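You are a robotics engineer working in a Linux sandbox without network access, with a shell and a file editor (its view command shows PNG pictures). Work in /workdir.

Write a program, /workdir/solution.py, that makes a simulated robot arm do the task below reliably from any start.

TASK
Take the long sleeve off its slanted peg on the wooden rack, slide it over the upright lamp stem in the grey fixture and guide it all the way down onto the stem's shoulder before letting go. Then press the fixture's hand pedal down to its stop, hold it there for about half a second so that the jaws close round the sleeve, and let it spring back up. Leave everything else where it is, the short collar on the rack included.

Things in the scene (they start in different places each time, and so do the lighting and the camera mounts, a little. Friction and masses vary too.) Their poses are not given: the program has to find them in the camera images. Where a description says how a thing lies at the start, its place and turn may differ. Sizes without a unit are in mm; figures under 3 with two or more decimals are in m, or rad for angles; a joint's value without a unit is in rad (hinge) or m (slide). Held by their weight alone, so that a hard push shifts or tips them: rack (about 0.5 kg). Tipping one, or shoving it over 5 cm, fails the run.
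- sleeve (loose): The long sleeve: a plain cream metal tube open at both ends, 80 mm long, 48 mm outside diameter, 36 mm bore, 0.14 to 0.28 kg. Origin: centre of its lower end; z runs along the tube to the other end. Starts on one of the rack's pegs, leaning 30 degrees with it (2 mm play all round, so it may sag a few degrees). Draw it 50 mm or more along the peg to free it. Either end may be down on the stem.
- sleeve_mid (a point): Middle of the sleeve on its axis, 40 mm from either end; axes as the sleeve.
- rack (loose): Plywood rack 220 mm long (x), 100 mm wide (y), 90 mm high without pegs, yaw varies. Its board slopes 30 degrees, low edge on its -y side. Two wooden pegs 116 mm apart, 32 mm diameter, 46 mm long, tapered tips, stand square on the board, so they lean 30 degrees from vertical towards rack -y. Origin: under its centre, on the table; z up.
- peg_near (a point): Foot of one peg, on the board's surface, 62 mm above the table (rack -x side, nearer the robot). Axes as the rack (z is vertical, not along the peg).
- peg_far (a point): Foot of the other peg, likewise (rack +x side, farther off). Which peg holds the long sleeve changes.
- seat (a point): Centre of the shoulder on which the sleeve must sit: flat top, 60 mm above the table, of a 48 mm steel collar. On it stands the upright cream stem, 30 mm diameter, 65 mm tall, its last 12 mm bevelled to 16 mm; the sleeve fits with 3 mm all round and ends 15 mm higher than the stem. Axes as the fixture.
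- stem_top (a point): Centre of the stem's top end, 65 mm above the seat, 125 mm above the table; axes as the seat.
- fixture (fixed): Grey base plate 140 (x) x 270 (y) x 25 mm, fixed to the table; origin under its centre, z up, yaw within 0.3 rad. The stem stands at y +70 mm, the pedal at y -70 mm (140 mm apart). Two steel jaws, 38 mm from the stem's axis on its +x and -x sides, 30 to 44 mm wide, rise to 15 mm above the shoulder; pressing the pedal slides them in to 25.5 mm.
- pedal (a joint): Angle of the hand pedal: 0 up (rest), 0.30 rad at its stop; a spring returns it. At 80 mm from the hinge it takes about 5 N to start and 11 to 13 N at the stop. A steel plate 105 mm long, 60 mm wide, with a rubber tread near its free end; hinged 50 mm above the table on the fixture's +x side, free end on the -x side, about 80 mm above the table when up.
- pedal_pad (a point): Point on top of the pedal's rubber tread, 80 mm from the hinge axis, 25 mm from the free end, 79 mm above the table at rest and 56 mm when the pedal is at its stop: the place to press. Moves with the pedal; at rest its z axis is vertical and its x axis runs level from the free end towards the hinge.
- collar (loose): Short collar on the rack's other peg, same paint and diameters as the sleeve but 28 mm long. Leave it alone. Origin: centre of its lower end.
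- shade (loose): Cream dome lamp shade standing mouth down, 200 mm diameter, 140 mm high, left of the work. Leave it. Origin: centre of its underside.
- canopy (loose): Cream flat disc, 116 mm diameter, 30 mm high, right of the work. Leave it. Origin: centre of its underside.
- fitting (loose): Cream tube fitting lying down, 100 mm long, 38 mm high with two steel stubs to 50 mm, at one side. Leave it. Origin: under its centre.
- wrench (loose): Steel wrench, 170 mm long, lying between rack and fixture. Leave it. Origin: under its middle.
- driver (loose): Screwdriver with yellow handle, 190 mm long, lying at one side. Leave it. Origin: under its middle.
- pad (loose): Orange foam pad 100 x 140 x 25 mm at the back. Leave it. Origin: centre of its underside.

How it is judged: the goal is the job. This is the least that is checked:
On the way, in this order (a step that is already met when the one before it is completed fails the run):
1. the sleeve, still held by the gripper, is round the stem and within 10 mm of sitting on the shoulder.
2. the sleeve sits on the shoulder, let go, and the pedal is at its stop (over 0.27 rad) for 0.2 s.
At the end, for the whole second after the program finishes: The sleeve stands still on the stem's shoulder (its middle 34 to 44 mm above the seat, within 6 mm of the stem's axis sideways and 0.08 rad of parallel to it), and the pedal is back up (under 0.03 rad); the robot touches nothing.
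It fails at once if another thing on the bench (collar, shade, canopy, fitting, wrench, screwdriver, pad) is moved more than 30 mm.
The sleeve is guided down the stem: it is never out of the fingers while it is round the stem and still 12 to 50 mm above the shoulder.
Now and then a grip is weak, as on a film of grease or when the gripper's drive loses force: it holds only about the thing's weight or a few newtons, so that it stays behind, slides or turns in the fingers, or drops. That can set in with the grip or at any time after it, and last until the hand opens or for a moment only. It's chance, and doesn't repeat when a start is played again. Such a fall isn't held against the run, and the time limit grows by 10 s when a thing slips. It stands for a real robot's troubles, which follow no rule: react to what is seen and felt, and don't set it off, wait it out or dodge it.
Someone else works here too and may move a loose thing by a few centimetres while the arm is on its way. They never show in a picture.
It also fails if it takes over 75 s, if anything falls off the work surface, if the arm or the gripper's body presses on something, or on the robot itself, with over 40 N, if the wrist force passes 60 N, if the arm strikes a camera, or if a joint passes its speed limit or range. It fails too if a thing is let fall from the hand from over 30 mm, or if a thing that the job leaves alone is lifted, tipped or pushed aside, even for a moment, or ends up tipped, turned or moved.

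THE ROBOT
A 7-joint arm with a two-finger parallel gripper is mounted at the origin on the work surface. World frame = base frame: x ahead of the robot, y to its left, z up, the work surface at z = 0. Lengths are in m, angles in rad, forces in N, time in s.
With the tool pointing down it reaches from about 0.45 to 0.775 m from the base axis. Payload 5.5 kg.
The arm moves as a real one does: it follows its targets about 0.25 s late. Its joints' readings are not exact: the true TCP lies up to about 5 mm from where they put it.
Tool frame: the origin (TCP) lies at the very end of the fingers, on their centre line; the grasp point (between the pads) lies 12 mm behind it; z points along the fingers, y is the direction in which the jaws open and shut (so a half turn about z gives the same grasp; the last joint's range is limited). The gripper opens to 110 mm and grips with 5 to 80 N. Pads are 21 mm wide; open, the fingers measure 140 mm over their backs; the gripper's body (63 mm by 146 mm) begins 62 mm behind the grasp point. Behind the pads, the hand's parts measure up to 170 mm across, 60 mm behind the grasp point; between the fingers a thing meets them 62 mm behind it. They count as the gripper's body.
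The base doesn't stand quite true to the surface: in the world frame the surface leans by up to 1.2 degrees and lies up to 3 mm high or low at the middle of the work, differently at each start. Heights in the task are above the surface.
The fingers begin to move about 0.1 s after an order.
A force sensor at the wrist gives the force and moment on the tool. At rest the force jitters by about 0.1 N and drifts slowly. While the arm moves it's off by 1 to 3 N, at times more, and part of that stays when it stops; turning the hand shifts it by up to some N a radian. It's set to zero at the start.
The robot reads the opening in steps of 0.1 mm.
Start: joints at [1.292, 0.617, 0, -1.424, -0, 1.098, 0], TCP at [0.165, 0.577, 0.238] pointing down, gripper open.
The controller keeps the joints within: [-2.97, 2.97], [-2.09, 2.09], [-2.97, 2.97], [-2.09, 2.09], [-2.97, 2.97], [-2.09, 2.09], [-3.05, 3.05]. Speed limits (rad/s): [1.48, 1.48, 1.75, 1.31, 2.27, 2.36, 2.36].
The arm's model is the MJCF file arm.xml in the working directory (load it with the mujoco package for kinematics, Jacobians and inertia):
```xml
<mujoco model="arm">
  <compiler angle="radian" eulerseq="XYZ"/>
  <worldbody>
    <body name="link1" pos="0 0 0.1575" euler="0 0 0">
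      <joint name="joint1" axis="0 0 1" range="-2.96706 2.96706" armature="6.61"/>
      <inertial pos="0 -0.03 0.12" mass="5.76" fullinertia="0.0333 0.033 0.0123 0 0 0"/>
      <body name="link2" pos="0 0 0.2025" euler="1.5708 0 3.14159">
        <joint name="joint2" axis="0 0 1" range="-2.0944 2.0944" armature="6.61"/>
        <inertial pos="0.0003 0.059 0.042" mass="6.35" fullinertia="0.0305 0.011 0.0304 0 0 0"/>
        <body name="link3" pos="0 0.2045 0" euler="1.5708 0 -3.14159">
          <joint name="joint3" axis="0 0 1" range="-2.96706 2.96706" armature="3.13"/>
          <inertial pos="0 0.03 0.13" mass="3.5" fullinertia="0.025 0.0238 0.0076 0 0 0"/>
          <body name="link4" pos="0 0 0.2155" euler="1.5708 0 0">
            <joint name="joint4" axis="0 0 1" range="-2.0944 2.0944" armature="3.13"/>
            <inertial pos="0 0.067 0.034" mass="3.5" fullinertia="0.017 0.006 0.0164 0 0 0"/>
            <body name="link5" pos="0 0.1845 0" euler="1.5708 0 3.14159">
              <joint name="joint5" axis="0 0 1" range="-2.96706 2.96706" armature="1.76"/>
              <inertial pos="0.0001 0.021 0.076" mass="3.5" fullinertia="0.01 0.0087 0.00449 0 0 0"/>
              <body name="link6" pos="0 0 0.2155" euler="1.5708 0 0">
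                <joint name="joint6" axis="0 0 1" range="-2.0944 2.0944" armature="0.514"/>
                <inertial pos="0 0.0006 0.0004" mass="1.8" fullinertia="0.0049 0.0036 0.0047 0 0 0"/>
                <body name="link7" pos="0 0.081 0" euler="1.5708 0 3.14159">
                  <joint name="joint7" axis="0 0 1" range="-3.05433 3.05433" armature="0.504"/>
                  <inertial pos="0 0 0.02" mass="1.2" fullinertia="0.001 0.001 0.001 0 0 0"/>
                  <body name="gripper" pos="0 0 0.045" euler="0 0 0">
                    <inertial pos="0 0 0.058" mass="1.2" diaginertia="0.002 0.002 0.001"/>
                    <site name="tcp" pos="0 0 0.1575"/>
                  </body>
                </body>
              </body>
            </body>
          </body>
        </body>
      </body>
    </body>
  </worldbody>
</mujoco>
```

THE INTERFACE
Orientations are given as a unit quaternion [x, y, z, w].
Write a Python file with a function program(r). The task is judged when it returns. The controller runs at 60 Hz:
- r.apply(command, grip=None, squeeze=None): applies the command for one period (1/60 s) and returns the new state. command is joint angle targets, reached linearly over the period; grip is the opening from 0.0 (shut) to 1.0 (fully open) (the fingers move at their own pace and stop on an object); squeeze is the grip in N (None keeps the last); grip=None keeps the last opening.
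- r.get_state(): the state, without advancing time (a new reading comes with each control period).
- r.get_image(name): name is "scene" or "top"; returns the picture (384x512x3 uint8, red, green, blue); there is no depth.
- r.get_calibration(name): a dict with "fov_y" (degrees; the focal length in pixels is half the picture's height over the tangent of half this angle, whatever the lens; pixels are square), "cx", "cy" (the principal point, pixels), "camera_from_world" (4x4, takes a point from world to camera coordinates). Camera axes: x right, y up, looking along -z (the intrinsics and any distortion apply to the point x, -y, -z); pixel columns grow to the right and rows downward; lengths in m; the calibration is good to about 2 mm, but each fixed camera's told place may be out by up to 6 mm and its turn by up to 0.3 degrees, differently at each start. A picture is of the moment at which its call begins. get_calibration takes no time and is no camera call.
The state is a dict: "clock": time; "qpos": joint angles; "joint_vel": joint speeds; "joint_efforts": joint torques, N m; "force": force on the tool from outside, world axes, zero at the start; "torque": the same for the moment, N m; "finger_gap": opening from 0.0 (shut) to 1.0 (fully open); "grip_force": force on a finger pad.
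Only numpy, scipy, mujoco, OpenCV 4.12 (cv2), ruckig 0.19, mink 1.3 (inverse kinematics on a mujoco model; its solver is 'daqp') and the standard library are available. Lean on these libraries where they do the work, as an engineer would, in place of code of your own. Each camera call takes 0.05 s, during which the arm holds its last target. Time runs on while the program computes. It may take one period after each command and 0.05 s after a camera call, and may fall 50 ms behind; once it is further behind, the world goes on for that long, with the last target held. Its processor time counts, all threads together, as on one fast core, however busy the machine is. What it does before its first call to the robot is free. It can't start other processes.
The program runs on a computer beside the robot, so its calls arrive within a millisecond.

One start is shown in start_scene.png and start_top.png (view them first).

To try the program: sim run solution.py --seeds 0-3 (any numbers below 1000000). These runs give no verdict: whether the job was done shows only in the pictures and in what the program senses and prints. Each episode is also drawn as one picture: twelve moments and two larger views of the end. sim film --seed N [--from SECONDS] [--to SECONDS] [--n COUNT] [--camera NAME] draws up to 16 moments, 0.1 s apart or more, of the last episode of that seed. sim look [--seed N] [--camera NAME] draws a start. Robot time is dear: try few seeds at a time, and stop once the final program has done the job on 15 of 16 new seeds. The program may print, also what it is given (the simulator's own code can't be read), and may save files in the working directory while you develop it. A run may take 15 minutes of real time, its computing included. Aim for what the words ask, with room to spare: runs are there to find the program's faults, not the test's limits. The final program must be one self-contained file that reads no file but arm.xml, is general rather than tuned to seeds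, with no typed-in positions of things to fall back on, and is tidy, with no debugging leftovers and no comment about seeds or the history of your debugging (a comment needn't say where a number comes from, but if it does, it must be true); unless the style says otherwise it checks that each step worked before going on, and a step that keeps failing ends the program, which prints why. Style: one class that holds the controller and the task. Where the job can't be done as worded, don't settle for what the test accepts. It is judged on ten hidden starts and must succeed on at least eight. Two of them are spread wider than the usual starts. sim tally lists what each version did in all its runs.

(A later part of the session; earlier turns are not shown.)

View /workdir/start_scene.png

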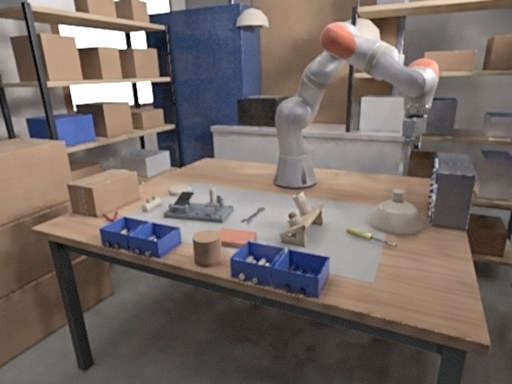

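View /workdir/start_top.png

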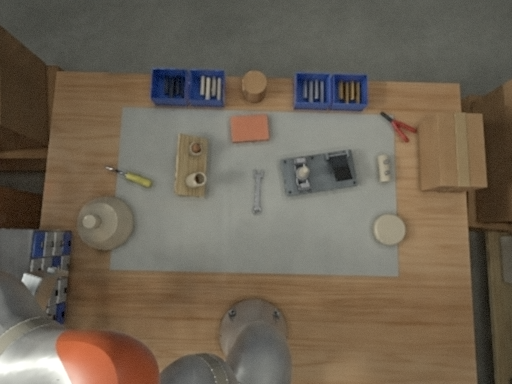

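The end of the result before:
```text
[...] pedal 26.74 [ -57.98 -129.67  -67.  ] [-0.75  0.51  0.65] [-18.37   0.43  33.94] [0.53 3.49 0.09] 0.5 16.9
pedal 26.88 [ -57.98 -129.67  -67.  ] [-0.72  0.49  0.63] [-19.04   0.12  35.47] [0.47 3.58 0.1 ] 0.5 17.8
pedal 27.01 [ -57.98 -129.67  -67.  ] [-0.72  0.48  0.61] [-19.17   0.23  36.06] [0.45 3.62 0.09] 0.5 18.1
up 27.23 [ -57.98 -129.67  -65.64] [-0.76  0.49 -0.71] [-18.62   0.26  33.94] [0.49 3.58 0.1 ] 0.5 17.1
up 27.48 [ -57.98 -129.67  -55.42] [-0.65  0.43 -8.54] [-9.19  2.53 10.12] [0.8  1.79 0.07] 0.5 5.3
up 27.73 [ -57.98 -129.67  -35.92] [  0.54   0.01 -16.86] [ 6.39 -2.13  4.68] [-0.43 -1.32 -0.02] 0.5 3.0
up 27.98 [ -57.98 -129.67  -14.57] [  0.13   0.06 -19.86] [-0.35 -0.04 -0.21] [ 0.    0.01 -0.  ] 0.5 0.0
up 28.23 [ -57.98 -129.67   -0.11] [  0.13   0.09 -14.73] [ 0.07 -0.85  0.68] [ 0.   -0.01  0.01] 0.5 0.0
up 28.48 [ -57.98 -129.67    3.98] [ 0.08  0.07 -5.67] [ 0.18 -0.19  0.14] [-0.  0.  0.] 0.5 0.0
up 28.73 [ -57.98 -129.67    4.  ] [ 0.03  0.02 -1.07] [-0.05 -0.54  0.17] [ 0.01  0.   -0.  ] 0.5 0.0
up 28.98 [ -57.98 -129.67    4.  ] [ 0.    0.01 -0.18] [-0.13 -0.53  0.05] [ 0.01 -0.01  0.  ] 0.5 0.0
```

```bash
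cd /workdir; cat > solution.py <<'E'
"""Move the long sleeve from its peg onto the lamp stem, then work the fixture's pedal.

The rack, the fixture and the sleeve are found by fitting their outlines to the pictures. The
cameras are tied to the arm by touching the stem. Lengths are in m unless marked as mm.
"""
import itertools
from types import SimpleNamespace

import cv2
import mink
import mujoco
import numpy as np
from ruckig import InputParameter, Ruckig, Trajectory
from scipy.interpolate import CubicSpline
from scipy.spatial.transform import Rotation

X, Y, Z = EYE = np.eye(3)
DT = 1 / 60

# Arm and hand
JOINT_RANGE = np.array([2.97, 2.09, 2.97, 2.09, 2.97, 2.09, 3.05])
JOINT_SPEED = np.array([1.48, 1.48, 1.75, 1.31, 2.27, 2.36, 2.36])
ARM_LAG = 0.13           # s, the part of the arm's lateness that a lead term cancels
STROKE = 0.110
PAD_BACK = 0.012         # from the TCP back to the grasp point
SENSOR_BACK = 0.2        # from the TCP back to the point that the moment is read about
SQUEEZE = 22.0           # N

# Work
SLEEVE_D, SLEEVE_L = 0.048, 0.080
STEM_D, STEM_L = 0.030, 0.065
STEM_TOP = np.array([0, 0.070, 0.125])           # fixture frame
PEDAL_UP = np.array([-0.020, -0.070, 0.079])
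PEDAL_DOWN = np.array([-0.026, -0.070, 0.056])
SLOPE = np.radians(30)
DRAW = 0.095             # frees the sleeve from peg or stem even if it has slid in the fingers
TRAVEL = 0.095           # height of the travelling TCP above the stem's top
TRIES = 5


class Failed(Exception):
    pass
E
python - <<'E'
s=open('/workdir/solution.py').read()
s=s[:s.index('class Failed')]
s+='''def unit(v):
    return v / np.linalg.norm(v)


def turn(axis, angle):
    return Rotation.from_rotvec(axis * angle).as_matrix()


def frame(z, y):
    """Rotation with the given z axis and its y axis as near to y as that allows."""
    x = unit(np.cross(y, z))
    return np.column_stack([x, np.cross(z, x), z])


# ---- Shapes: lists of boxes and cylinders, given in mm. Plain parts only block the view. ----

def box(centre, size, rot=EYE, plain=False):
    return SimpleNamespace(kind="box", centre=np.array(centre) / 1e3, half=np.array(size) / 2e3,
                           rot=rot, plain=plain)


def cylinder(centre, diameter, length, rot=EYE, plain=False):
    part = box(centre, (diameter, diameter, length), rot, plain)
    part.kind = "cylinder"
    return part


def placed(shape, rot, pos):
    return [SimpleNamespace(**{**vars(p), "centre": rot @ p.centre + pos, "rot": rot @ p.rot})
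            for p in shape]


def sleeve_shape():
    """The sleeve about its middle; two thin discs stand for the mouths of the bore."""
    return [cylinder((0, 0, 0), 48, 80)] + [cylinder((0, 0, z), 36, 0.2) for z in (-40, 40)]


def on_peg(end):
    """Rack-frame pose of the sleeve's middle on the near (-1) or far (+1) peg."""
    rot = turn(X, SLOPE)
    return rot, np.array([0.058 * end, 0, 0.062]) + rot @ [0, -0.002, SLEEVE_L / 2]


def rack_shape(end):
    """The rack without the sleeve, with the collar on the peg opposite to end."""
    rot = turn(X, SLOPE)
    top = placed([box((0, 0, -7.5), (220, 108, 15)), cylinder((-58 * end, -2, 14), 48, 28),
                  cylinder((-58 * end, 0, 18), 32, 36),
                  cylinder((-58 * end, 0, 23), 24, 46, plain=True)], rot, 0.062 * Z)
    return top + [part for x in (-100, 100) for part in
                  (box((x, 40, 36), (12, 16, 72)), box((x, 0, 6), (12, 90, 12)))]


def stem_shape():
    return [cylinder((0, 70, 86.5), 30, 53), cylinder((0, 70, 119), 20, 12)]


def pedal_shape(angle=0.0):
    return placed([box((-54, 0, 1), (98, 60, 4))], turn(Y, 0.3 - angle), [0.052, -0.07, 0.05])


def fixture_shape():
    return ([box((0, 0, 12.5), (140, 270, 25)), cylinder((0, 70, 42), 48, 36, plain=True)]
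            + stem_shape() + pedal_shape()
            + [box((x, 70, 50), (16, 36, 50), plain=True) for x in (-46, 46)]
            + [cylinder((x, y, 25), 9, 0.2) for x in (-58, 58) for y in (-123, 123)])


def hand_shape(gap):
    """Fingers and body in the tool frame."""
    y = gap * 500 + 7.5
    return [box((0, side * y, -37), (21, 15, 74), plain=True) for side in (-1, 1)] + [
        box((0, 0, -122), (63, 170, 100), plain=True)]


def edges(part, eye):
    """Points and tangents along a part's edges and, for a cylinder, its flanks seen from eye."""
    step, half = 0.005, part.half
    points, tangents = [], []
    if part.kind == "box":
        lines = [(half * np.roll([-1, u, v], i), half * np.roll([1, u, v], i))
                 for i in range(3) for u in (-1, 1) for v in (-1, 1)]
    else:
        flank = half[0] * unit(np.cross(Z, part.rot.T @ (eye - part.centre)))
        lines = [(u * flank - half * Z, u * flank + half * Z) for u in (-1, 1)]
        a = np.linspace(0, 2 * np.pi, int(2 * np.pi * half[0] / step), endpoint=False)
        for u in (-1, 1):
            points.append(np.column_stack([np.cos(a), np.sin(a), np.full_like(a, u)]) * half)
            tangents.append(np.column_stack([-np.sin(a), np.cos(a), np.zeros_like(a)]))
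    for a, b in lines:
        n = max(1, int(np.linalg.norm(b - a) / step))
        points.append(a + np.outer((np.arange(n) + 0.5) / n, b - a))
        tangents.append(np.tile(unit(b - a), (n, 1)))
    return np.vstack(points) @ part.rot.T + part.centre, np.vstack(tangents) @ part.rot.T


def outline(shape, eye, blockers=()):
    """The edge points and tangents of a shape that can be seen from eye."""
    spec = mujoco.MjSpec()
    for part in [*shape, *blockers]:
        half = np.maximum(part.half - 0.0005, 1e-5)
        is_box = part.kind == "box"
        spec.worldbody.add_geom(
            type=mujoco.mjtGeom.mjGEOM_BOX if is_box else mujoco.mjtGeom.mjGEOM_CYLINDER,
            size=half if is_box else [half[0], half[2], 0], pos=part.centre,
            quat=Rotation.from_matrix(part.rot).as_quat(scalar_first=True))
    model = spec.compile()
    data = mujoco.MjData(model)
    mujoco.mj_forward(model, data)
    points, tangents = map(np.vstack, zip(*(edges(p, eye) for p in shape if not p.plain)))
    reach = np.linalg.norm(points - eye, axis=1)
    hit = np.zeros(len(points))
    mujoco.mj_multiRay(model, data, eye, ((points - eye) / reach[:, None]).ravel(), None, True, -1,
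                       np.zeros(len(points), np.int32), hit, None, len(points), 10.0)
    seen = (hit < 0) | (hit > reach - 0.001)
    return points[seen], tangents[seen]


def clearance(points, shape):
    """Least distance from the points to the shape, negative inside it."""
    least = np.inf
    for part in shape:
        local = (points - part.centre) @ part.rot
        out = abs(local) - part.half
        if part.kind == "cylinder":
            out = np.column_stack([np.hypot(local[:, 0], local[:, 1]) - part.half[0], out[:, 2]])
        least = min(least, np.min(np.linalg.norm(np.maximum(out, 0), axis=1)
                                  + np.minimum(out.max(axis=1), 0)))
    return least


# ---- Pictures ----

def make_view(image, calibration):
    """A picture as log brightness and warmth (red over blue), their gradients, and its camera."""
    pose = np.diag([1.0, -1.0, -1.0]) @ np.asarray(calibration["camera_from_world"])[:3]
    image = image.astype(np.float32) + 8
    light = np.log(image @ np.float32([0.3, 0.59, 0.11]))
    warmth = np.log(image[..., 0] / image[..., 2])
    gradients = []
    for sigma in (0.5, 1.0):
        soft = cv2.GaussianBlur(np.dstack([light, 1.5 * warmth]), (0, 0), sigma)
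        gradients.append(np.dstack([cv2.Scharr(soft, -1, 1, 0), cv2.Scharr(soft, -1, 0, 1)]) / 32)
    return SimpleNamespace(
        light=light, warmth=warmth, gradients=gradients, rot=pose[:, :3],
        eye=-pose[:, :3].T @ pose[:, 3], centre=np.array([calibration["cx"], calibration["cy"]]),
        focal=image.shape[0] / 2 / np.tan(np.radians(calibration["fov_y"]) / 2))


def project(view, points):
    local = (points - view.eye) @ view.rot.T
    return (view.focal * local[..., :2] / local[..., 2:] + view.centre).astype(np.float32)


def at_height(view, point, z):
    """Where the line of sight through point is at height z."""
    return view.eye + (point - view.eye) * (z - view.eye[2]) / (point[2] - view.eye[2])


def plan_grid(z):
    """A 5 mm grid over the part of the bench that the work can be on."""
    x, y = np.meshgrid(np.arange(0.1, 1.05, 0.005), np.arange(-0.75, 0.75, 0.005), indexing="ij")
    return np.dstack([x, y, np.full_like(x, z)])


def plan_view(view, image, z):
    return cv2.remap(image.astype(np.float32), project(view, plan_grid(z)), None, cv2.INTER_LINEAR)


def search_plan(view, patches, yaws):
    """Pose on the table at which level rectangles (image, centre, size) stand out the most."""
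    margin = 36
    grid = np.mgrid[-margin:margin + 1, -margin:margin + 1].transpose(1, 2, 0) * 0.005
    plans = [plan_view(view, image, centre[2]) for image, centre, _ in patches]
    found = []
    for yaw in yaws:
        match = 0
        for plan, (_, centre, size) in zip(plans, patches):
            out = np.max(abs(grid @ turn(Z, yaw)[:2, :2] - centre[:2]) - np.array(size) / 2, axis=2)
            inside, rim = out < 0, (out >= 0) & (out < 0.02)
            kernel = np.float32(inside / inside.sum() - rim / rim.sum())
            match = match + cv2.matchTemplate(plan, kernel, cv2.TM_CCORR)
        found.append((match.max(), *np.unravel_index(match.argmax(), match.shape), yaw))
    _, i, j, yaw = max(found)
    return turn(Z, yaw), plan_grid(0)[i + margin, j + margin]


def edge_scores(view, contour, rots, positions, coarse=False):
    """For each pose, how strongly the picture changes across the outline rather than along it."""
    points, tangents = (np.float32(a.T) for a in contour)
    rots = np.float32(view.rot @ rots)
    offsets = np.float32((positions - view.eye) @ view.rot.T)
    x, y, z = (rots @ points + offsets[..., None]).transpose(1, 0, 2)
    tx, ty, tz = (rots @ tangents).transpose(1, 0, 2)
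    x, y = x / z, y / z
    tx, ty = tx - x * tz, ty - y * tz
    length = cv2.magnitude(tx, ty) + 1e-6
    focal, (cx, cy) = np.float32(view.focal), np.float32(view.centre)
    lx, wx, ly, wy = cv2.split(cv2.remap(view.gradients[coarse], focal * x + cx, focal * y + cy,
                                         cv2.INTER_LINEAR if coarse else cv2.INTER_CUBIC))
    across = cv2.magnitude(lx * ty - ly * tx, wx * ty - wy * tx) / length
    along = cv2.magnitude(lx * tx + ly * ty, wx * tx + wy * ty) / length
    return np.mean(np.log(1 + 20 * across) - 0.5 * np.log(1 + 20 * along), axis=1)


def fit(views, shape, rot, pos, shifts=(), turns=(), blockers=(), rounds=8):
    """Best pose of a shape near (rot, pos), searched over plus or minus the given world shifts
    and turns (rotation vectors about pos) with a shrinking random sample."""
    blockers = placed(blockers, rot.T, -rot.T @ pos)
    contours = [outline(shape, rot.T @ (view.eye - pos), blockers) for view in views]
    moves = np.array([[*s, 0, 0, 0] for s in shifts] + [[0, 0, 0, *t] for t in turns]).reshape(-1, 6)
    rng = np.random.default_rng(0)
    best = np.zeros(6)
    for _ in range(rounds if len(moves) else 1):
        trials = np.vstack([best, best + rng.uniform(-1, 1, (40 * len(moves), len(moves))) @ moves])
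        rots = Rotation.from_rotvec(trials[:, 3:]).as_matrix() @ rot
        coarse = bool(abs(moves[:, :3]).max(initial=0) > 0.006)
        scores = np.mean([edge_scores(view, contour, rots, pos + trials[:, :3], coarse)
                          if len(contour[0]) > 10 else np.zeros(len(trials))
                          for view, contour in zip(views, contours)], axis=0)
        k = scores.argmax()
        best, moves = trials[k], moves * 0.6
    return SimpleNamespace(rot=rots[k], pos=pos + best[:3], score=scores[k])


def best_of(fits):
    return max(fits, key=lambda found: found.score)


def across_sight(view, point, span):
    """Two shifts square to the line of sight to a point, the first one level."""
    return span * frame(unit(point - view.eye), Z).T[:2]


def triangulate(views, points):
    """The point nearest to each view's line of sight through its own estimate."""
    squares = [EYE - np.outer(*[unit(p - view.eye)] * 2) for view, p in zip(views, points)]
    return np.linalg.solve(sum(squares), sum(s @ p for s, p in zip(squares, points)))


def has_shifted(before, now, points):
    """Whether what the points enclose in one picture is found somewhere else in the other."""
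    mask = np.zeros_like(before.light)
    hull = cv2.convexHull(np.int32(np.round(project(before, points))))
    cv2.fillConvexPoly(mask, hull, 1.0)
    x, y, w, h = cv2.boundingRect(hull)
    reach = 16
    old, new = (np.tanh(10 * view.gradients[0]) for view in (before, now))
    new = cv2.copyMakeBorder(new, *[reach] * 4, cv2.BORDER_CONSTANT)
    match = cv2.matchTemplate(new[y:y + h + 2 * reach, x:x + w + 2 * reach],
                              (old * mask[..., None])[y:y + h, x:x + w], cv2.TM_CCORR)
    return match[reach, reach] < 0.92 * match.max()


class SleeveJob:
    """The arm's controller and the task. A step that cannot go on raises RuntimeError."""

    def __init__(self, robot):
        self.robot = robot
        self.model = mujoco.MjModel.from_xml_path("arm.xml")
        self.data = mujoco.MjData(self.model)
        self.config = mink.Configuration(self.model)
        self.tool_task = mink.FrameTask("tcp", "site", position_cost=1.0, orientation_cost=0.3)
        self.damping = mink.DampingTask(self.model, cost=[0.01, 0.01, 0.05, 0.01, 0.01, 0.01, 0.01])
        self.limits = [mink.ConfigurationLimit(self.model, min_distance_from_limits=0.04)]
        self.calibration = {name: robot.get_calibration(name) for name in ("top", "scene")}
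        self.camera_shift = {name: np.zeros(3) for name in self.calibration}
        self.state = robot.get_state()
        self.q = self.park = np.array(self.state["qpos"])
        self.opening, self.squeeze = STROKE, SQUEEZE
        self.zero = np.zeros(6)
        self.first_views = self.views = None     # (top, scene), taken with the arm parked
        self.fixture = self.rack = self.end = self.stem_top = None
        self.in_hand = None                      # the sleeve's (rot, middle) in the tool frame

    def say(self, text):
        print(f"{self.state['clock']:5.1f} s  {text}")

    # ---- Kinematics ----

    def fk(self, q):
        self.data.qpos[:] = q
        mujoco.mj_kinematics(self.model, self.data)
        return self.data.site_xmat[0].reshape(3, 3).copy(), self.data.site_xpos[0].copy()

    def ik(self, rot, pos, seed):
        """Joint angles near seed for a tool pose, or None if it is out of reach."""
        self.config.update(seed)
        self.tool_task.set_target(
            mink.SE3.from_rotation_and_translation(mink.SO3.from_matrix(rot), pos))
        for _ in range(30):
            step = mink.solve_ik(self.config, [self.tool_task, self.damping], 1.0, "daqp",
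                                 limits=self.limits)
            self.config.integrate_inplace(step, 0.5 / max(0.5, abs(step).max()))
            if np.linalg.norm(self.tool_task.compute_error(self.config)) < 2e-5:
                return self.config.q.copy()
        return None

    def reach(self, rot, pos, *further):
        """Elbow-up joint angles for a pose from which the TCP can go on to further places."""
        q = np.array([np.arctan2(pos[1], pos[0]), 0.7, 0, -1.4, 0, 1.05, 0])
        jaws = self.fk(q)[0].T @ rot[:, 1]
        q[6] = np.arctan2(-jaws[0], jaws[1])
        path = []
        for point in (pos, *further):
            wrist = np.linalg.norm(point - 0.2835 * rot[:, 2] - 0.36 * Z)
            q = self.ik(rot, point, q.clip(-2.9, 2.9)) if 0.42 < wrist < 0.805 else None
            if q is None or np.any(abs(q) > JOINT_RANGE - 0.08) or q[5] < 0.25:
                return None
            path.append(q)
        return path[0]

    # ---- Control ----

    def tick(self, q=None):
        q = self.q if q is None else q
        target = np.clip(q + ARM_LAG * (q - self.q) / DT, -JOINT_RANGE, JOINT_RANGE)
        self.q = q
        self.state = self.robot.apply(target, grip=self.opening / STROKE, squeeze=self.squeeze)

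    def wait(self, seconds):
        for _ in range(round(seconds / DT)):
            self.tick()

    def set_fingers(self, opening, squeeze=SQUEEZE, wait=0.0):
        self.opening, self.squeeze = opening, squeeze
        self.wait(wait)

    def gap(self):
        return self.state["finger_gap"] * STROKE

    def tool(self):
        return self.fk(self.state["qpos"])

    def tare(self):
        readings = []
        for _ in range(8):
            self.tick()
            readings.append([*self.state["force"], *self.state["torque"]])
        self.zero = np.mean(readings, axis=0)

    def push(self, point=None):
        """Force on the tool since the last tare, taken to act at point (the TCP by default).
        Its sideways part comes from the moment, which is the steadier reading."""
        rot, tcp = self.tool()
        lever = (tcp if point is None else point) - (tcp - SENSOR_BACK * rot[:, 2])
        force, moment = self.state["force"] - self.zero[:3], self.state["torque"] - self.zero[3:]
        return (np.cross(moment, lever) + lever * (force @ lever)) / (lever @ lever)

    def follow(self, path, speed, accel, stop=None):
        """Run along joint waypoints within a TCP speed and acceleration. If stop() comes true,
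        brake along the path and return False."""
        spline = CubicSpline(np.linspace(0, 1, len(path)), path)
        slope = abs(spline(np.linspace(0, 1, 40), 1)).max(axis=0) + 1e-6
        length = np.linalg.norm(np.diff([self.fk(q)[1] for q in path], axis=0), axis=1).sum() + 1e-6
        goal, profile = InputParameter(1), Trajectory(1)
        goal.target_position = [1.0]
        goal.max_velocity = [min(speed / length, np.min(0.7 * JOINT_SPEED / slope))]
        goal.max_acceleration = [min(accel / length, np.min(1.8 * JOINT_SPEED / slope))]
        goal.max_jerk = [8 * goal.max_acceleration[0]]
        Ruckig(1).calculate(goal, profile)
        t, rate, stopped = 0.0, 1.0, False
        while t < profile.duration and rate > 0:
            stopped = stopped or bool(stop and stop())
            if stopped:
                rate -= DT * 3.0 / speed
            t = min(t + max(rate, 0) * DT, profile.duration)
            self.tick(spline(profile.at_time(t)[0][0]))
        self.tick()
        return not stopped

    def line(self, pos, rot=None, speed=0.25, accel=1.0, stop=None):
        """Straight move of the TCP."""
        rot0, pos0 = self.fk(self.q)
        swing = np.zeros(3) if rot is None else Rotation.from_matrix(rot @ rot0.T).as_rotvec()
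        path = [self.q]
        for s in np.linspace(0, 1, 7)[1:]:
            path.append(self.ik(turn(swing, s) @ rot0, pos0 + s * (pos - pos0), path[-1]))
            if path[-1] is None:
                raise RuntimeError("a straight move leaves the arm's reach")
        return self.follow(path, speed, accel, stop)

    def travel(self, q, speed=0.7, accel=1.5, stop=None):
        """Joint move, raised wherever it would sag below the line between its ends."""
        z0, z1 = self.fk(self.q)[1][2], self.fk(q)[1][2]
        path = list(np.linspace(self.q, q, 9))
        for i in range(1, 8):
            rot, pos = self.fk(path[i])
            raised = self.ik(rot, pos + Z * max(0, z0 + (z1 - z0) * i / 8 - pos[2]), path[i])
            path[i] = path[i] if raised is None else raised
        return self.follow(path, speed, accel, stop)

    def rise(self, stop=None):
        """Straight up to the travelling height, or as near to it as the arm reaches."""
        rot, pos = self.fk(self.q)
        for lift in np.arange(self.stem_top[2] + TRAVEL - pos[2], 0.003, -0.02):
            if self.ik(rot, pos + lift * Z, self.q) is not None:
                return self.line(pos + lift * Z, stop=stop)
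        return True

    def servo(self, velocity, timeout):
        """Move the TCP at velocity() until that returns None. False if the time runs out."""
        rot, pos = self.fk(self.q)
        smooth = np.zeros(3)
        for _ in range(round(timeout / DT)):
            wanted = velocity()
            if wanted is None:
                self.tick()
                return True
            change = wanted - smooth
            smooth = smooth + change * min(1, 0.01 / (np.linalg.norm(change) + 1e-9))
            pos = pos + smooth * DT
            q = self.ik(rot, pos, self.q)
            if q is None:
                raise RuntimeError("a felt move leaves the arm's reach")
            self.tick(q)
        self.tick()
        return False

    def yielding(self, force, axis):
        """Velocity that gives way to the part of a force that is square to axis."""
        side = force - axis * (force @ axis)
        size = np.linalg.norm(side) + 1e-9
        return side / size * np.clip(0.0007 * (size - 0.3), 0, 0.008)

    # ---- Seeing ----

    def snap(self, name, frames=2):
        self.tick()
        view = make_view(np.mean([self.robot.get_image(name) for _ in range(frames)], axis=0),
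                         self.calibration[name])
        view.eye = view.eye + self.camera_shift[name]
        return view

    def look(self):
        """Take both pictures with the arm parked out of the way."""
        if abs(self.q - self.park).max() > 1e-3:
            self.rise()
            self.set_fingers(STROKE)
            self.travel(self.park)
            self.wait(0.1)
        self.views = self.snap("top"), self.snap("scene")
        self.first_views = self.first_views or self.views

    def against_mat(self):
        """How much darker and how much warmer (0 to 1) than the mat each top pixel is."""
        top = self.views[0]
        grid = plan_grid(0)
        middle = (abs(grid[..., 0] - 0.6) < 0.2) & (abs(grid[..., 1]) < 0.4)
        light, warmth = (np.median(plan_view(top, a, 0)[middle]) for a in (top.light, top.warmth))
        return light - top.light, np.clip((top.warmth - warmth) / 0.25, 0, 1)

    def find_fixture(self):
        top = self.views[0]
        dark, warm = self.against_mat()
        rot, pos = search_plan(top, [
            (np.clip(dark / 0.4, 0, 1) * (1 - warm), (0, 0, 0.025), (0.14, 0.27)),
            (np.clip(dark - 0.3, 0, 1), (0, -0.07, 0.068), (0.1, 0.06)),
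            (warm, (0, 0.07, 0.09), (0.03, 0.03))], np.arange(-0.56, 0.6, 0.08))
        self.fixture = fit([top], fixture_shape(), rot, pos, 0.015 * EYE[:2], [0.12 * Z], rounds=9)
        if self.fixture.score < 0.5:
            raise RuntimeError("cannot find the fixture")
        self.stem_top = self.fixture.pos + self.fixture.rot @ STEM_TOP

    def find_rack(self):
        """Fit the rack, and the first time tell which peg holds the sleeve."""
        top, scene = self.views
        rot, pos = search_plan(top, [(self.against_mat()[1], (0, 0, 0.062), (0.22, 0.1))],
                               np.arange(-1.5, 1.55, 0.1))
        fits = []
        for end in (-1, 1) if self.end is None else (self.end,):
            shape = rack_shape(end) + placed(sleeve_shape(), *on_peg(end))
            above = fit([top], shape, rot, pos + self.fixture.pos * Z, 0.015 * EYE[:2], [0.12 * Z],
                        rounds=9)
            aside = fit([scene], shape, above.rot, above.pos, across_sight(scene, above.pos, 0.01))
            middle = above.rot @ on_peg(end)[1]
            fused = triangulate(self.views, [above.pos + middle, aside.pos + middle]) - middle
            agree = np.linalg.norm(fused - above.pos) < 0.018
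            fits.append(SimpleNamespace(rot=above.rot, pos=fused if agree else above.pos, end=end,
                                        score=(above.score + aside.score) / 2))
        self.rack = best_of(fits)
        self.end = self.rack.end
        if self.rack.score < 0.4:
            raise RuntimeError("cannot find the rack")

    def furniture(self):
        return (placed(fixture_shape(), self.fixture.rot, self.fixture.pos)
                + placed(rack_shape(self.end), self.rack.rot, self.rack.pos))

    def sleeve_on_peg(self):
        rot, middle = on_peg(self.end)
        return SimpleNamespace(rot=self.rack.rot @ rot, pos=self.rack.pos + self.rack.rot @ middle,
                               place="on its peg")

    def sleeve_on_stem(self):
        return SimpleNamespace(rot=EYE, pos=self.stem_top + (SLEEVE_L / 2 - STEM_L) * Z,
                               place="on the stem")

    def find_sleeve(self):
        """Where the sleeve is after it may have left its peg."""
        raise RuntimeError("todo")

    def held_sleeve(self):
        rot, tcp = self.tool()
        return rot @ self.in_hand[0], tcp + rot @ self.in_hand[1]

    def see_held_sleeve(self):
        """Measure how the sleeve sits in the fingers: it can slide on the pads and turn."""
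        scene = self.snap("scene")
        rot, tcp = self.tool()
        hand = placed(hand_shape(SLEEVE_D), rot, tcp)
        lean, middle = self.held_sleeve()
        pivot, jaws = tcp - PAD_BACK * rot[:, 2], rot[:, 1]
        fits = []
        for angle, slide in itertools.product((0, -0.3, 0.3), (0, -0.015, -0.03, 0.015)):
            swung = turn(jaws, angle)
            axis = swung @ lean[:, 2]
            found = fit([scene], sleeve_shape(), swung @ lean,
                        pivot + swung @ (middle - pivot) + slide * axis,
                        [0.008 * axis, 0.007 * np.cross(jaws, axis)], [0.15 * jaws], hand, rounds=7)
            fits.append(found)
        found = best_of(fits)
        self.in_hand = rot.T @ found.rot, rot.T @ (found.pos - tcp)
        return found

    # ---- Task ----

    def to_camera(self):
        """Level direction from the stem to the scene camera."""
        return unit((self.views[1].eye - self.stem_top) * [1, 1, 0])

    def pinch_stem(self):
        """Close lightly on the stem until a pad touches it; return its offset from the target."""
        self.tare()
        self.set_fingers(0, squeeze=5, wait=0.5)
        rot, tcp = self.tool()
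        jaws = rot[:, 1]
        if self.gap() < STEM_D - 0.004:
            raise RuntimeError("the stem is not between the fingers")
        offset = (np.sign(self.push() @ jaws) * max(0, self.gap() - STEM_D) / 2
                  + (tcp - self.fk(self.q)[1]) @ jaws)
        self.set_fingers(0.07, wait=0.25)
        return offset * jaws

    def touch_off(self):
        """Feel where the stem is, and shift the cameras so that they agree with the arm."""
        top, scene = self.views
        seen = self.stem_top
        aside = fit([scene], fixture_shape(), self.fixture.rot, self.fixture.pos,
                    across_sight(scene, seen, 0.016), rounds=9)
        aside = fit([scene], stem_shape(), aside.rot, aside.pos, across_sight(scene, seen, 0.002),
                    rounds=5)
        seen_aside = aside.pos + aside.rot @ STEM_TOP
        stem = at_height(top, seen, (seen[2] + triangulate(self.views, [seen, seen_aside])[2]) / 2)

        facing = frame(-Z, self.to_camera())
        options = [(self.reach(turn(Z, a) @ facing, stem + 0.06 * Z, stem - 0.03 * Z), a)
                   for a in (-np.pi / 2, np.pi / 2)]
        options = [(abs(q - self.q).max(), q) for q, _ in options if q is not None]
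        if not options:
            raise RuntimeError("the stem is out of reach")
        self.set_fingers(0.08)
        self.travel(min(options, key=lambda option: option[0])[1])
        rot = self.fk(self.q)[0]
        quarter = turn(Z, np.sign(self.q[6]) * np.pi / 2)
        for count, hand in enumerate((rot, quarter @ rot, rot)):
            self.line(stem - 0.03 * Z, hand, speed=0.15)
            self.wait(0.1)
            offset = self.pinch_stem()
            stem = stem + offset
            if count and np.linalg.norm(offset) < 0.009:
                break

        self.line(stem + 0.02 * Z)
        self.set_fingers(0, squeeze=40)
        self.line(stem + 0.011 * Z)
        self.tare()
        if not self.servo(lambda: None if self.push()[2] > 2.5 else -0.007 * Z, timeout=3.6):
            raise RuntimeError("cannot feel the top of the stem")
        stem[2] = self.tool()[1][2]
        self.line(stem + 0.06 * Z)

        for name, view, point in (("top", top, seen), ("scene", scene, seen_aside)):
            self.camera_shift[name] = stem - point
            view.eye = view.eye + stem - point
        self.fixture.pos = self.fixture.pos + stem - seen
        self.stem_top = stem
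        self.say(f"stem felt {np.round((stem - seen) * 1e3, 1)} mm from where it was seen")

    def room(self, rot, tcp, gap, obstacles):
        """Least distance from the hand to the table and the obstacles."""
        steps = np.array(list(itertools.product((-1, 0, 1), (-1, -0.5, 0, 0.5, 1), (-1, 0, 0.5, 1))))
        points = np.vstack([p.centre + steps * p.half for p in hand_shape(gap)]) @ rot.T + tcp
        return min(clearance(points, obstacles), points[:, 2].min() - self.fixture.pos[2])

    def plan_placing(self, in_hand, q_from):
        """Joint angles that hold the sleeve upright over the stem. The jaws point at the scene
        camera if they can, so that it sees any slip."""
        obstacles = self.furniture()
        jaws = in_hand[0].T @ Y
        for yaw in (0, 0.35, -0.35, 0.7, -0.7, 1.2, -1.2):
            options = []
            for half_turn in (0, np.pi):
                upright = frame(Z, turn(Z, yaw + half_turn) @ self.to_camera()) @ frame(Z, jaws).T
                rot = upright @ in_hand[0].T
                seated = self.sleeve_on_stem().pos - rot @ in_hand[1]
                hover = np.array([*seated[:2], self.stem_top[2] + TRAVEL])
                if self.room(rot, seated, 0.07, obstacles) > 0.004:
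                    options.append(self.reach(rot, hover, seated))
            options = [q for q in options if q is not None]
            if options:
                return min(options, key=lambda q: abs((q - q_from) / JOINT_SPEED).max())
        return None

    def plan_grasp(self, sleeve):
        """The best grasp that has room and can be reached, both here and at the stem."""
        axis = sleeve.rot[:, 2]
        lying = sleeve.place == "lying"
        out = Z if lying else axis
        if lying:
            level = unit(np.cross(Z, axis))
            choices = [(abs(lean - 0.85), end * axis, side * level, sign * lean, 0)
                       for end in (1, -1) for side in (1, -1) for sign in (1, -1)
                       for lean in (0.7, 0.85, 1.05, 1.25)]
        else:
            # Jaws that close up and down the slope straighten a sagging sleeve.
            choices = [(abs(lean) + 0.5 * abs(np.sin(a)), axis, turn(axis, a) @ sleeve.rot[:, 1],
                        lean, 0.008) for a in np.arange(12) * np.pi / 6
                       for lean in (0, 0.26, -0.26, 0.52, -0.52, 0.8, -0.8)]
        obstacles = self.furniture()
        plans = []
        for cost, up, jaws, lean, above in choices:
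            rot = turn(jaws, lean) @ frame(-up, jaws)
            tcp = sleeve.pos + above * up + PAD_BACK * rot[:, 2]
            start = tcp - 0.075 * rot[:, 2]
            if rot[2, 2] > -0.55:
                continue
            opening = 0.085
            room = min(self.room(rot, p, opening, obstacles) for p in (tcp, (tcp + start) / 2, start))
            plans.append(SimpleNamespace(
                cost=cost + 100 * max(0, 0.012 - room) + 0.02 * (rot[:, 1] @ X), room=room, rot=rot,
                tcp=tcp, start=start, out=out, opening=opening,
                in_hand=(rot.T @ frame(up, jaws), rot.T @ (sleeve.pos - tcp))))
        for plan in sorted(plans, key=lambda plan: plan.cost):
            if plan.room < 0.002:
                continue
            hover = np.array([*plan.start[:2], max(plan.start[2], self.stem_top[2] + 0.06)])
            plan.q = self.reach(plan.rot, hover, plan.tcp, plan.tcp + DRAW * out)
            if plan.q is not None and abs(plan.q[6]) < 2.3 and self.plan_placing(plan.in_hand, plan.q) is not None:
                return plan
        raise RuntimeError(f"no grasp reaches the sleeve {sleeve.place}")

    def was_moved(self, sleeve):
        shape = placed(sleeve_shape(), sleeve.rot, sleeve.pos)
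        if sleeve.place == "on its peg":
            shape += placed(rack_shape(self.end), self.rack.rot, self.rack.pos)
        scene = self.views[1]
        return has_shifted(scene, self.snap("scene", 1), outline(shape, scene.eye)[0])

    def holding(self):
        return abs(self.gap() - SLEEVE_D) < 0.005

    def pick(self, sleeve):
        """Take hold of the sleeve and draw it clear. Returns what went wrong, or None."""
        plan = self.plan_grasp(sleeve)
        self.set_fingers(plan.opening)
        self.travel(plan.q)
        self.line(plan.start)
        self.tare()
        if self.was_moved(sleeve):
            return "the sleeve has been moved"
        if not self.line(plan.tcp, speed=0.06, stop=lambda: np.linalg.norm(self.push()) > 5):
            self.line(plan.start)
            return "the fingers met something"
        self.wait(0.1)
        if sleeve.place == "on its peg" and self.was_moved(sleeve):
            self.line(plan.start)
            return "the sleeve has been moved"

        # Close slowly; if one pad touches first, centre the hand so as not to drag the rack.
        self.set_fingers(0.066, squeeze=5)
        self.tare()
        jaws = plan.rot[:, 1]
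        while self.opening > SLEEVE_D - 0.002:
            self.set_fingers(self.opening - 0.025 * DT, squeeze=5, wait=DT)
            side = self.push() @ jaws
            if abs(side) > 1.5:
                self.set_fingers(self.gap(), squeeze=5)
                self.line(plan.tcp + jaws * np.sign(side) * max(0, self.gap() - SLEEVE_D) / 2)
                break
        self.set_fingers(0, wait=0.35)
        if not self.holding():
            self.set_fingers(plan.opening, wait=0.3)
            self.line(plan.start)
            return "the fingers missed the sleeve"
        self.in_hand = plan.in_hand

        origin = self.tool()[1]

        def draw():
            drawn = (self.tool()[1] - origin) @ plan.out
            if drawn > 0.05 or not self.holding():
                return None
            # Allow for a middling weight of the sleeve.
            return 0.04 * plan.out + self.yielding(self.push(self.held_sleeve()[1]) + 2 * Z, plan.out)

        self.servo(draw, timeout=3)
        self.line(self.fk(self.q)[1] + (DRAW - 0.055) * plan.out, speed=0.12, accel=0.5)
        return None if self.holding() else "the sleeve stayed behind"

    def carry(self):
        """Bring the sleeve upright over the stem. Returns what went wrong, or None."""
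        def lost():
            return not self.holding()

        q = self.plan_placing(self.in_hand, self.q)
        if not (self.rise(lost) and self.travel(q, speed=0.4, accel=0.7, stop=lost)):
            return "the sleeve fell"
        return None

    def insert(self):
        """Guide the sleeve down onto the shoulder. Returns what went wrong, or None."""
        seat = self.stem_top[2] - STEM_L

        def lower_end():
            rot, middle = self.held_sleeve()
            return middle - SLEEVE_L / 2 * rot[:, 2]

        def descend():
            height, force = lower_end()[2] - seat, self.push(lower_end())
            if not self.holding() or force[2] > 7 or height < -0.006:
                return None
            speed = np.interp(height, [0.004, 0.010, 0.045, 0.055], [0.005, 0.025, 0.025, 0.015])
            return self.yielding(force, Z) - Z * speed * np.clip(1 - force[2] / 8, 0.15, 1)

        for _ in range(3):
            self.wait(0.15)
            if not self.holding():
                return "the sleeve fell"
            self.see_held_sleeve()
            rot = self.fk(self.q)[0]
            axis = rot @ self.in_hand[0][:, 2]
            rot = Rotation.align_vectors([Z], [axis])[0].as_matrix() @ rot
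            self.line(self.stem_top + (0.008 + SLEEVE_L / 2) * Z - rot @ self.in_hand[1], rot,
                      speed=0.1, accel=0.5)
            self.wait(0.1)
            self.tare()
            self.servo(descend, timeout=9)
            if not self.holding():
                return "the sleeve slipped out over the stem"
            height = lower_end()[2] - seat
            self.say(f"stopped {height * 1e3:.1f} mm above the shoulder")
            if height < 0.007:
                return None
            self.rise()
        raise RuntimeError("the sleeve will not go down the stem")

    def let_go(self):
        self.set_fingers(0.072, wait=0.35)
        rot, tcp = self.fk(self.q)
        self.line(tcp - 0.07 * rot[:, 2], speed=0.15)

    def sleeve_is_seated(self):
        return True

    def press_pedal(self):
        """Press the pedal to its stop, hold it and let it come back. True if it reached the stop."""
        up, down = (self.fixture.pos + self.fixture.rot @ p for p in (PEDAL_UP, PEDAL_DOWN))
        hover = np.array([*up[:2], self.stem_top[2] + 0.045])
        options = [self.reach(frame(-Z, side * self.fixture.rot[:, 0]), hover, down) for side in (1, -1)]
        options = [q for q in options if q is not None]
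        if not options:
            raise RuntimeError("the pedal is out of reach")
        self.set_fingers(0, squeeze=40)
        self.travel(min(options, key=lambda q: abs(q - self.q).max()))
        self.line(up + 0.015 * Z)
        self.wait(0.1)
        self.tare()
        stroke = unit(down - up)

        def press():
            force, height = self.push(), self.tool()[1][2] - down[2]
            if force[2] > 19 or height < -0.008:
                return None
            speed = np.interp(height, [0.005, 0.011], [0.004, 0.025])
            return speed * (stroke if force[2] > 2 else -Z) + 0.5 * self.yielding(force, Z)

        self.servo(press, timeout=7)
        self.wait(0.5)
        pressed = self.push()[2] > 16 and abs(self.tool()[1][2] - down[2]) < 0.007
        self.say(f"pedal held with {self.push()[2]:.0f} N {(self.tool()[1][2] - down[2])*1e3:.1f}")
        self.line(up + 0.012 * Z, speed=0.06)
        self.line(hover)
        return pressed

    def run(self):
        self.look()
        self.find_fixture()
        self.touch_off()
        self.find_rack()
        sleeve = self.sleeve_on_peg()
        for _ in range(TRIES):
            self.say(f"sleeve {sleeve.place} at {np.round(sleeve.pos, 3)}")
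            trouble = self.pick(sleeve) or self.carry() or self.insert()
            if trouble is None:
                self.let_go()
                if self.sleeve_is_seated():
                    break
                trouble = "the sleeve is not on the shoulder"
            self.say(trouble)
            self.look()
            self.find_rack()
            sleeve = self.sleeve_on_peg()
        else:
            raise RuntimeError(f"the sleeve is not seated after {TRIES} tries")
        if not (self.press_pedal() or self.press_pedal()):
            raise RuntimeError("the pedal does not reach its stop")
        self.say("done")


def program(r):
    cv2.setNumThreads(1)
    job = SleeveJob(r)
    try:
        job.run()
    except RuntimeError as error:
        job.say(f"giving up: {error}")
'''
open('/workdir/solution.py','w').write(s)
E
cat > devtail.py <<'E'

import pickle, time as _t
class Rec:
    def __init__(s,r): s.r=r; s.log=[]; s.ims=[]; s.notes=[]; s.name='data/r%d.pkl'%_t.time_ns()
    def __getattr__(s,k): return getattr(s.r,k)
    def get_image(s,n):
        im=s.r.get_image(n); s.ims.append((s.r.get_state()['clock'],n,im)); return im
class Dev(SleeveJob):
    def tick(self,q=None):
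        super().tick(q); self.robot.log.append((self.state,self.q,self.zero,self.opening))
    def save(self):
        pickle.dump(dict(log=self.robot.log,ims=self.robot.ims,notes=self.robot.notes,cal=self.calibration,shift=self.camera_shift,fixture=self.fixture,stem=self.stem_top),open(self.robot.name,'wb'))
    def see_held_sleeve(self):
        old=self.in_hand; f=super().see_held_sleeve()
        self.robot.notes.append(('held',self.state['clock'],self.tool(),old,self.in_hand))
        print('   held: score %.2f'%f.score,'shift',np.round((self.in_hand[1]-old[1])*1e3,1),'turn',np.round(np.degrees(Rotation.from_matrix(self.in_hand[0]@old[0].T).as_rotvec()),1)); return f
    def plan_grasp(self,s):
        p=super().plan_grasp(s); self.robot.notes.append(('grasp',self.state['clock'],s,self.rack))
        print('   grasp cost %.2f room %.0f'%(p.cost,p.room*1e3),np.round(p.q,2),'rack',np.round(self.rack.pos,3),round(float(self.rack.score),2)); return p
for _n in('pick','carry','insert','let_go','press_pedal','touch_off'):
    def _w(n):
        def f(self,*a):
            i=len(self.robot.log); self.robot.notes.append((n,self.state['clock'])); r0=self.rack
            out=getattr(SleeveJob,n)(self,*a); L=self.robot.log[i:]
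            if L: print('   %s ends %.1f  maxF %.1f gap %.1f'%(n,self.state['clock'],max(np.linalg.norm(l[0]['force']) for l in L),self.gap()*1e3))
            return out
        return f
    setattr(Dev,_n,_w(_n))
#EXTRA
def program(r):
    cv2.setNumThreads(1)
    job=Dev(Rec(r)); print(job.robot.name)
    try: job.run()
    except RuntimeError as e: job.say(f'giving up: {e}')
    finally: job.save()
E
cat > mock.py <<'E'
import pickle,glob,time,numpy as np,cv2
from solution import *
cv2.setNumThreads(1)
class R:
    def __init__(s,d): s.d=d; s.s=dict(d['s'])
    def get_state(s): return s.s
    def get_calibration(s,n): return s.d['c'+n]
    def get_image(s,n): return s.d[n][np.random.randint(4)]
    def apply(s,q,grip=None,squeeze=None): return s.s
for f in sorted(glob.glob('data/g*')):
    j=SleeveJob(R(pickle.load(open(f,'rb'))));t=time.time();j.look();j.find_fixture();t1=time.time();j.find_rack();t2=time.time()
    p=j.plan_grasp(j.sleeve_on_peg());t3=time.time()
    print(j.fixture.pos.round(3),round(j.fixture.score,2),j.rack.pos.round(3),j.end,round(j.rack.score,2),round(p.cost,2),round(p.room,3),p.q.round(2),j.plan_placing(p.in_hand,p.q).round(2),np.round([t1-t,t2-t1,t3-t2],2))
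E
OMP_NUM_THREADS=1 python mock.py
```

```text
[ 0.487 -0.306  0.   ] 0.94 [ 0.496  0.328 -0.004] 1 0.73 -0.0 0.036 [ 0.23  0.77  0.02 -1.41  0.59  1.05 -0.34] [-0.47  0.49 -0.   -1.69 -0.    0.97  0.53] [0.29 0.31 0.37]
[0.535 0.285 0.   ] 0.86 [ 0.509 -0.094  0.011] -1 0.76 -0.01 0.036 [-0.51  0.77  0.01 -1.41  0.29  1.41 -1.07] [ 0.56  0.76  0.   -1.22 -0.    1.16 -1.2 ] [0.24 0.26 0.38]
[ 0.493 -0.205  0.   ] 1.0 [ 0.519  0.182 -0.004] -1 0.88 0.51 0.034 [ 0.06  0.48  0.02 -1.92  0.61  0.84 -0.45] [-0.36  0.57  0.01 -1.59  0.17  1.2   0.61] [0.28 0.27 0.43]
[0.557 0.291 0.   ] 0.9 [ 0.496 -0.299 -0.008] 1 0.89 0.01 0.036 [-0.82  0.95  0.02 -1.07  0.46  1.39 -0.61] [ 0.56  0.81  0.   -1.13 -0.    1.2  -1.21] [0.26 0.38 0.55]
[0.582 0.174 0.   ] 0.94 [ 0.593 -0.145  0.005] 1 0.82 0.0 0.036 [-0.54  0.94  0.02 -1.09  0.5   1.31 -0.47] [ 0.38  0.74  0.   -1.26 -0.    1.14 -1.5 ] [0.26 0.41 0.52]
[ 0.518 -0.115  0.   ] 1.02 [0.488 0.334 0.008] -1 0.83 0.27 0.034 [ 0.28  0.52  0.04 -1.91  0.84  0.78 -0.02] [-0.2   0.59  0.01 -1.55  0.22  1.17  0.81] [0.22 0.42 0.45]
[0.463 0.242 0.   ] 0.84 [ 0.558 -0.138 -0.002] 1 0.77 0.0 0.036 [-0.52  0.93  0.02 -1.11  0.46  1.37 -0.61] [ 0.59  0.56  0.   -1.57 -0.    1.01 -1.2 ] [0.25 0.37 0.49]
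[0.57  0.261 0.   ] 0.99 [ 0.598 -0.275 -0.003] -1 0.77 0.0 0.036 [-0.75  0.91  0.02 -1.15  0.43  1.39 -0.7 ] [ 0.53  0.74  0.   -1.25 -0.    1.14 -1.25] [0.29 0.39 0.49]
[ 0.519 -0.265  0.   ] 0.98 [0.609 0.136 0.006] -1 0.79 0.0 0.036 [-0.13  0.63  0.03 -1.68  0.63  0.96 -0.45] [-0.35  0.57 -0.   -1.55 -0.    1.02  0.64] [0.32 0.35 0.47]
[ 0.537 -0.121  0.   ] 0.92 [ 0.638  0.141 -0.004] 1 0.84 0.0 0.036 [-0.1   0.9   0.02 -1.17  0.56  1.14 -0.25] [-0.1   0.49 -0.   -1.68 -0.    0.97  0.98] [0.22 0.34 0.47]
[0.563 0.273 0.   ] 0.89 [ 0.649 -0.121 -0.005] 1 0.69 0.51 0.034 [-0.34  1.14  0.01 -0.66  0.39  1.54 -0.46] [ 0.43  0.76  0.01 -1.24  0.28  1.09 -1.47] [0.28 0.32 0.49]
[0.623 0.23  0.   ] 0.95 [ 0.592 -0.285  0.   ] 1 0.87 0.01 0.036 [-0.76  0.93  0.02 -1.11  0.55  1.18 -0.27] [ 0.43  0.89  0.   -0.98  0.    1.27 -1.42] [0.29 0.35 0.44]
```

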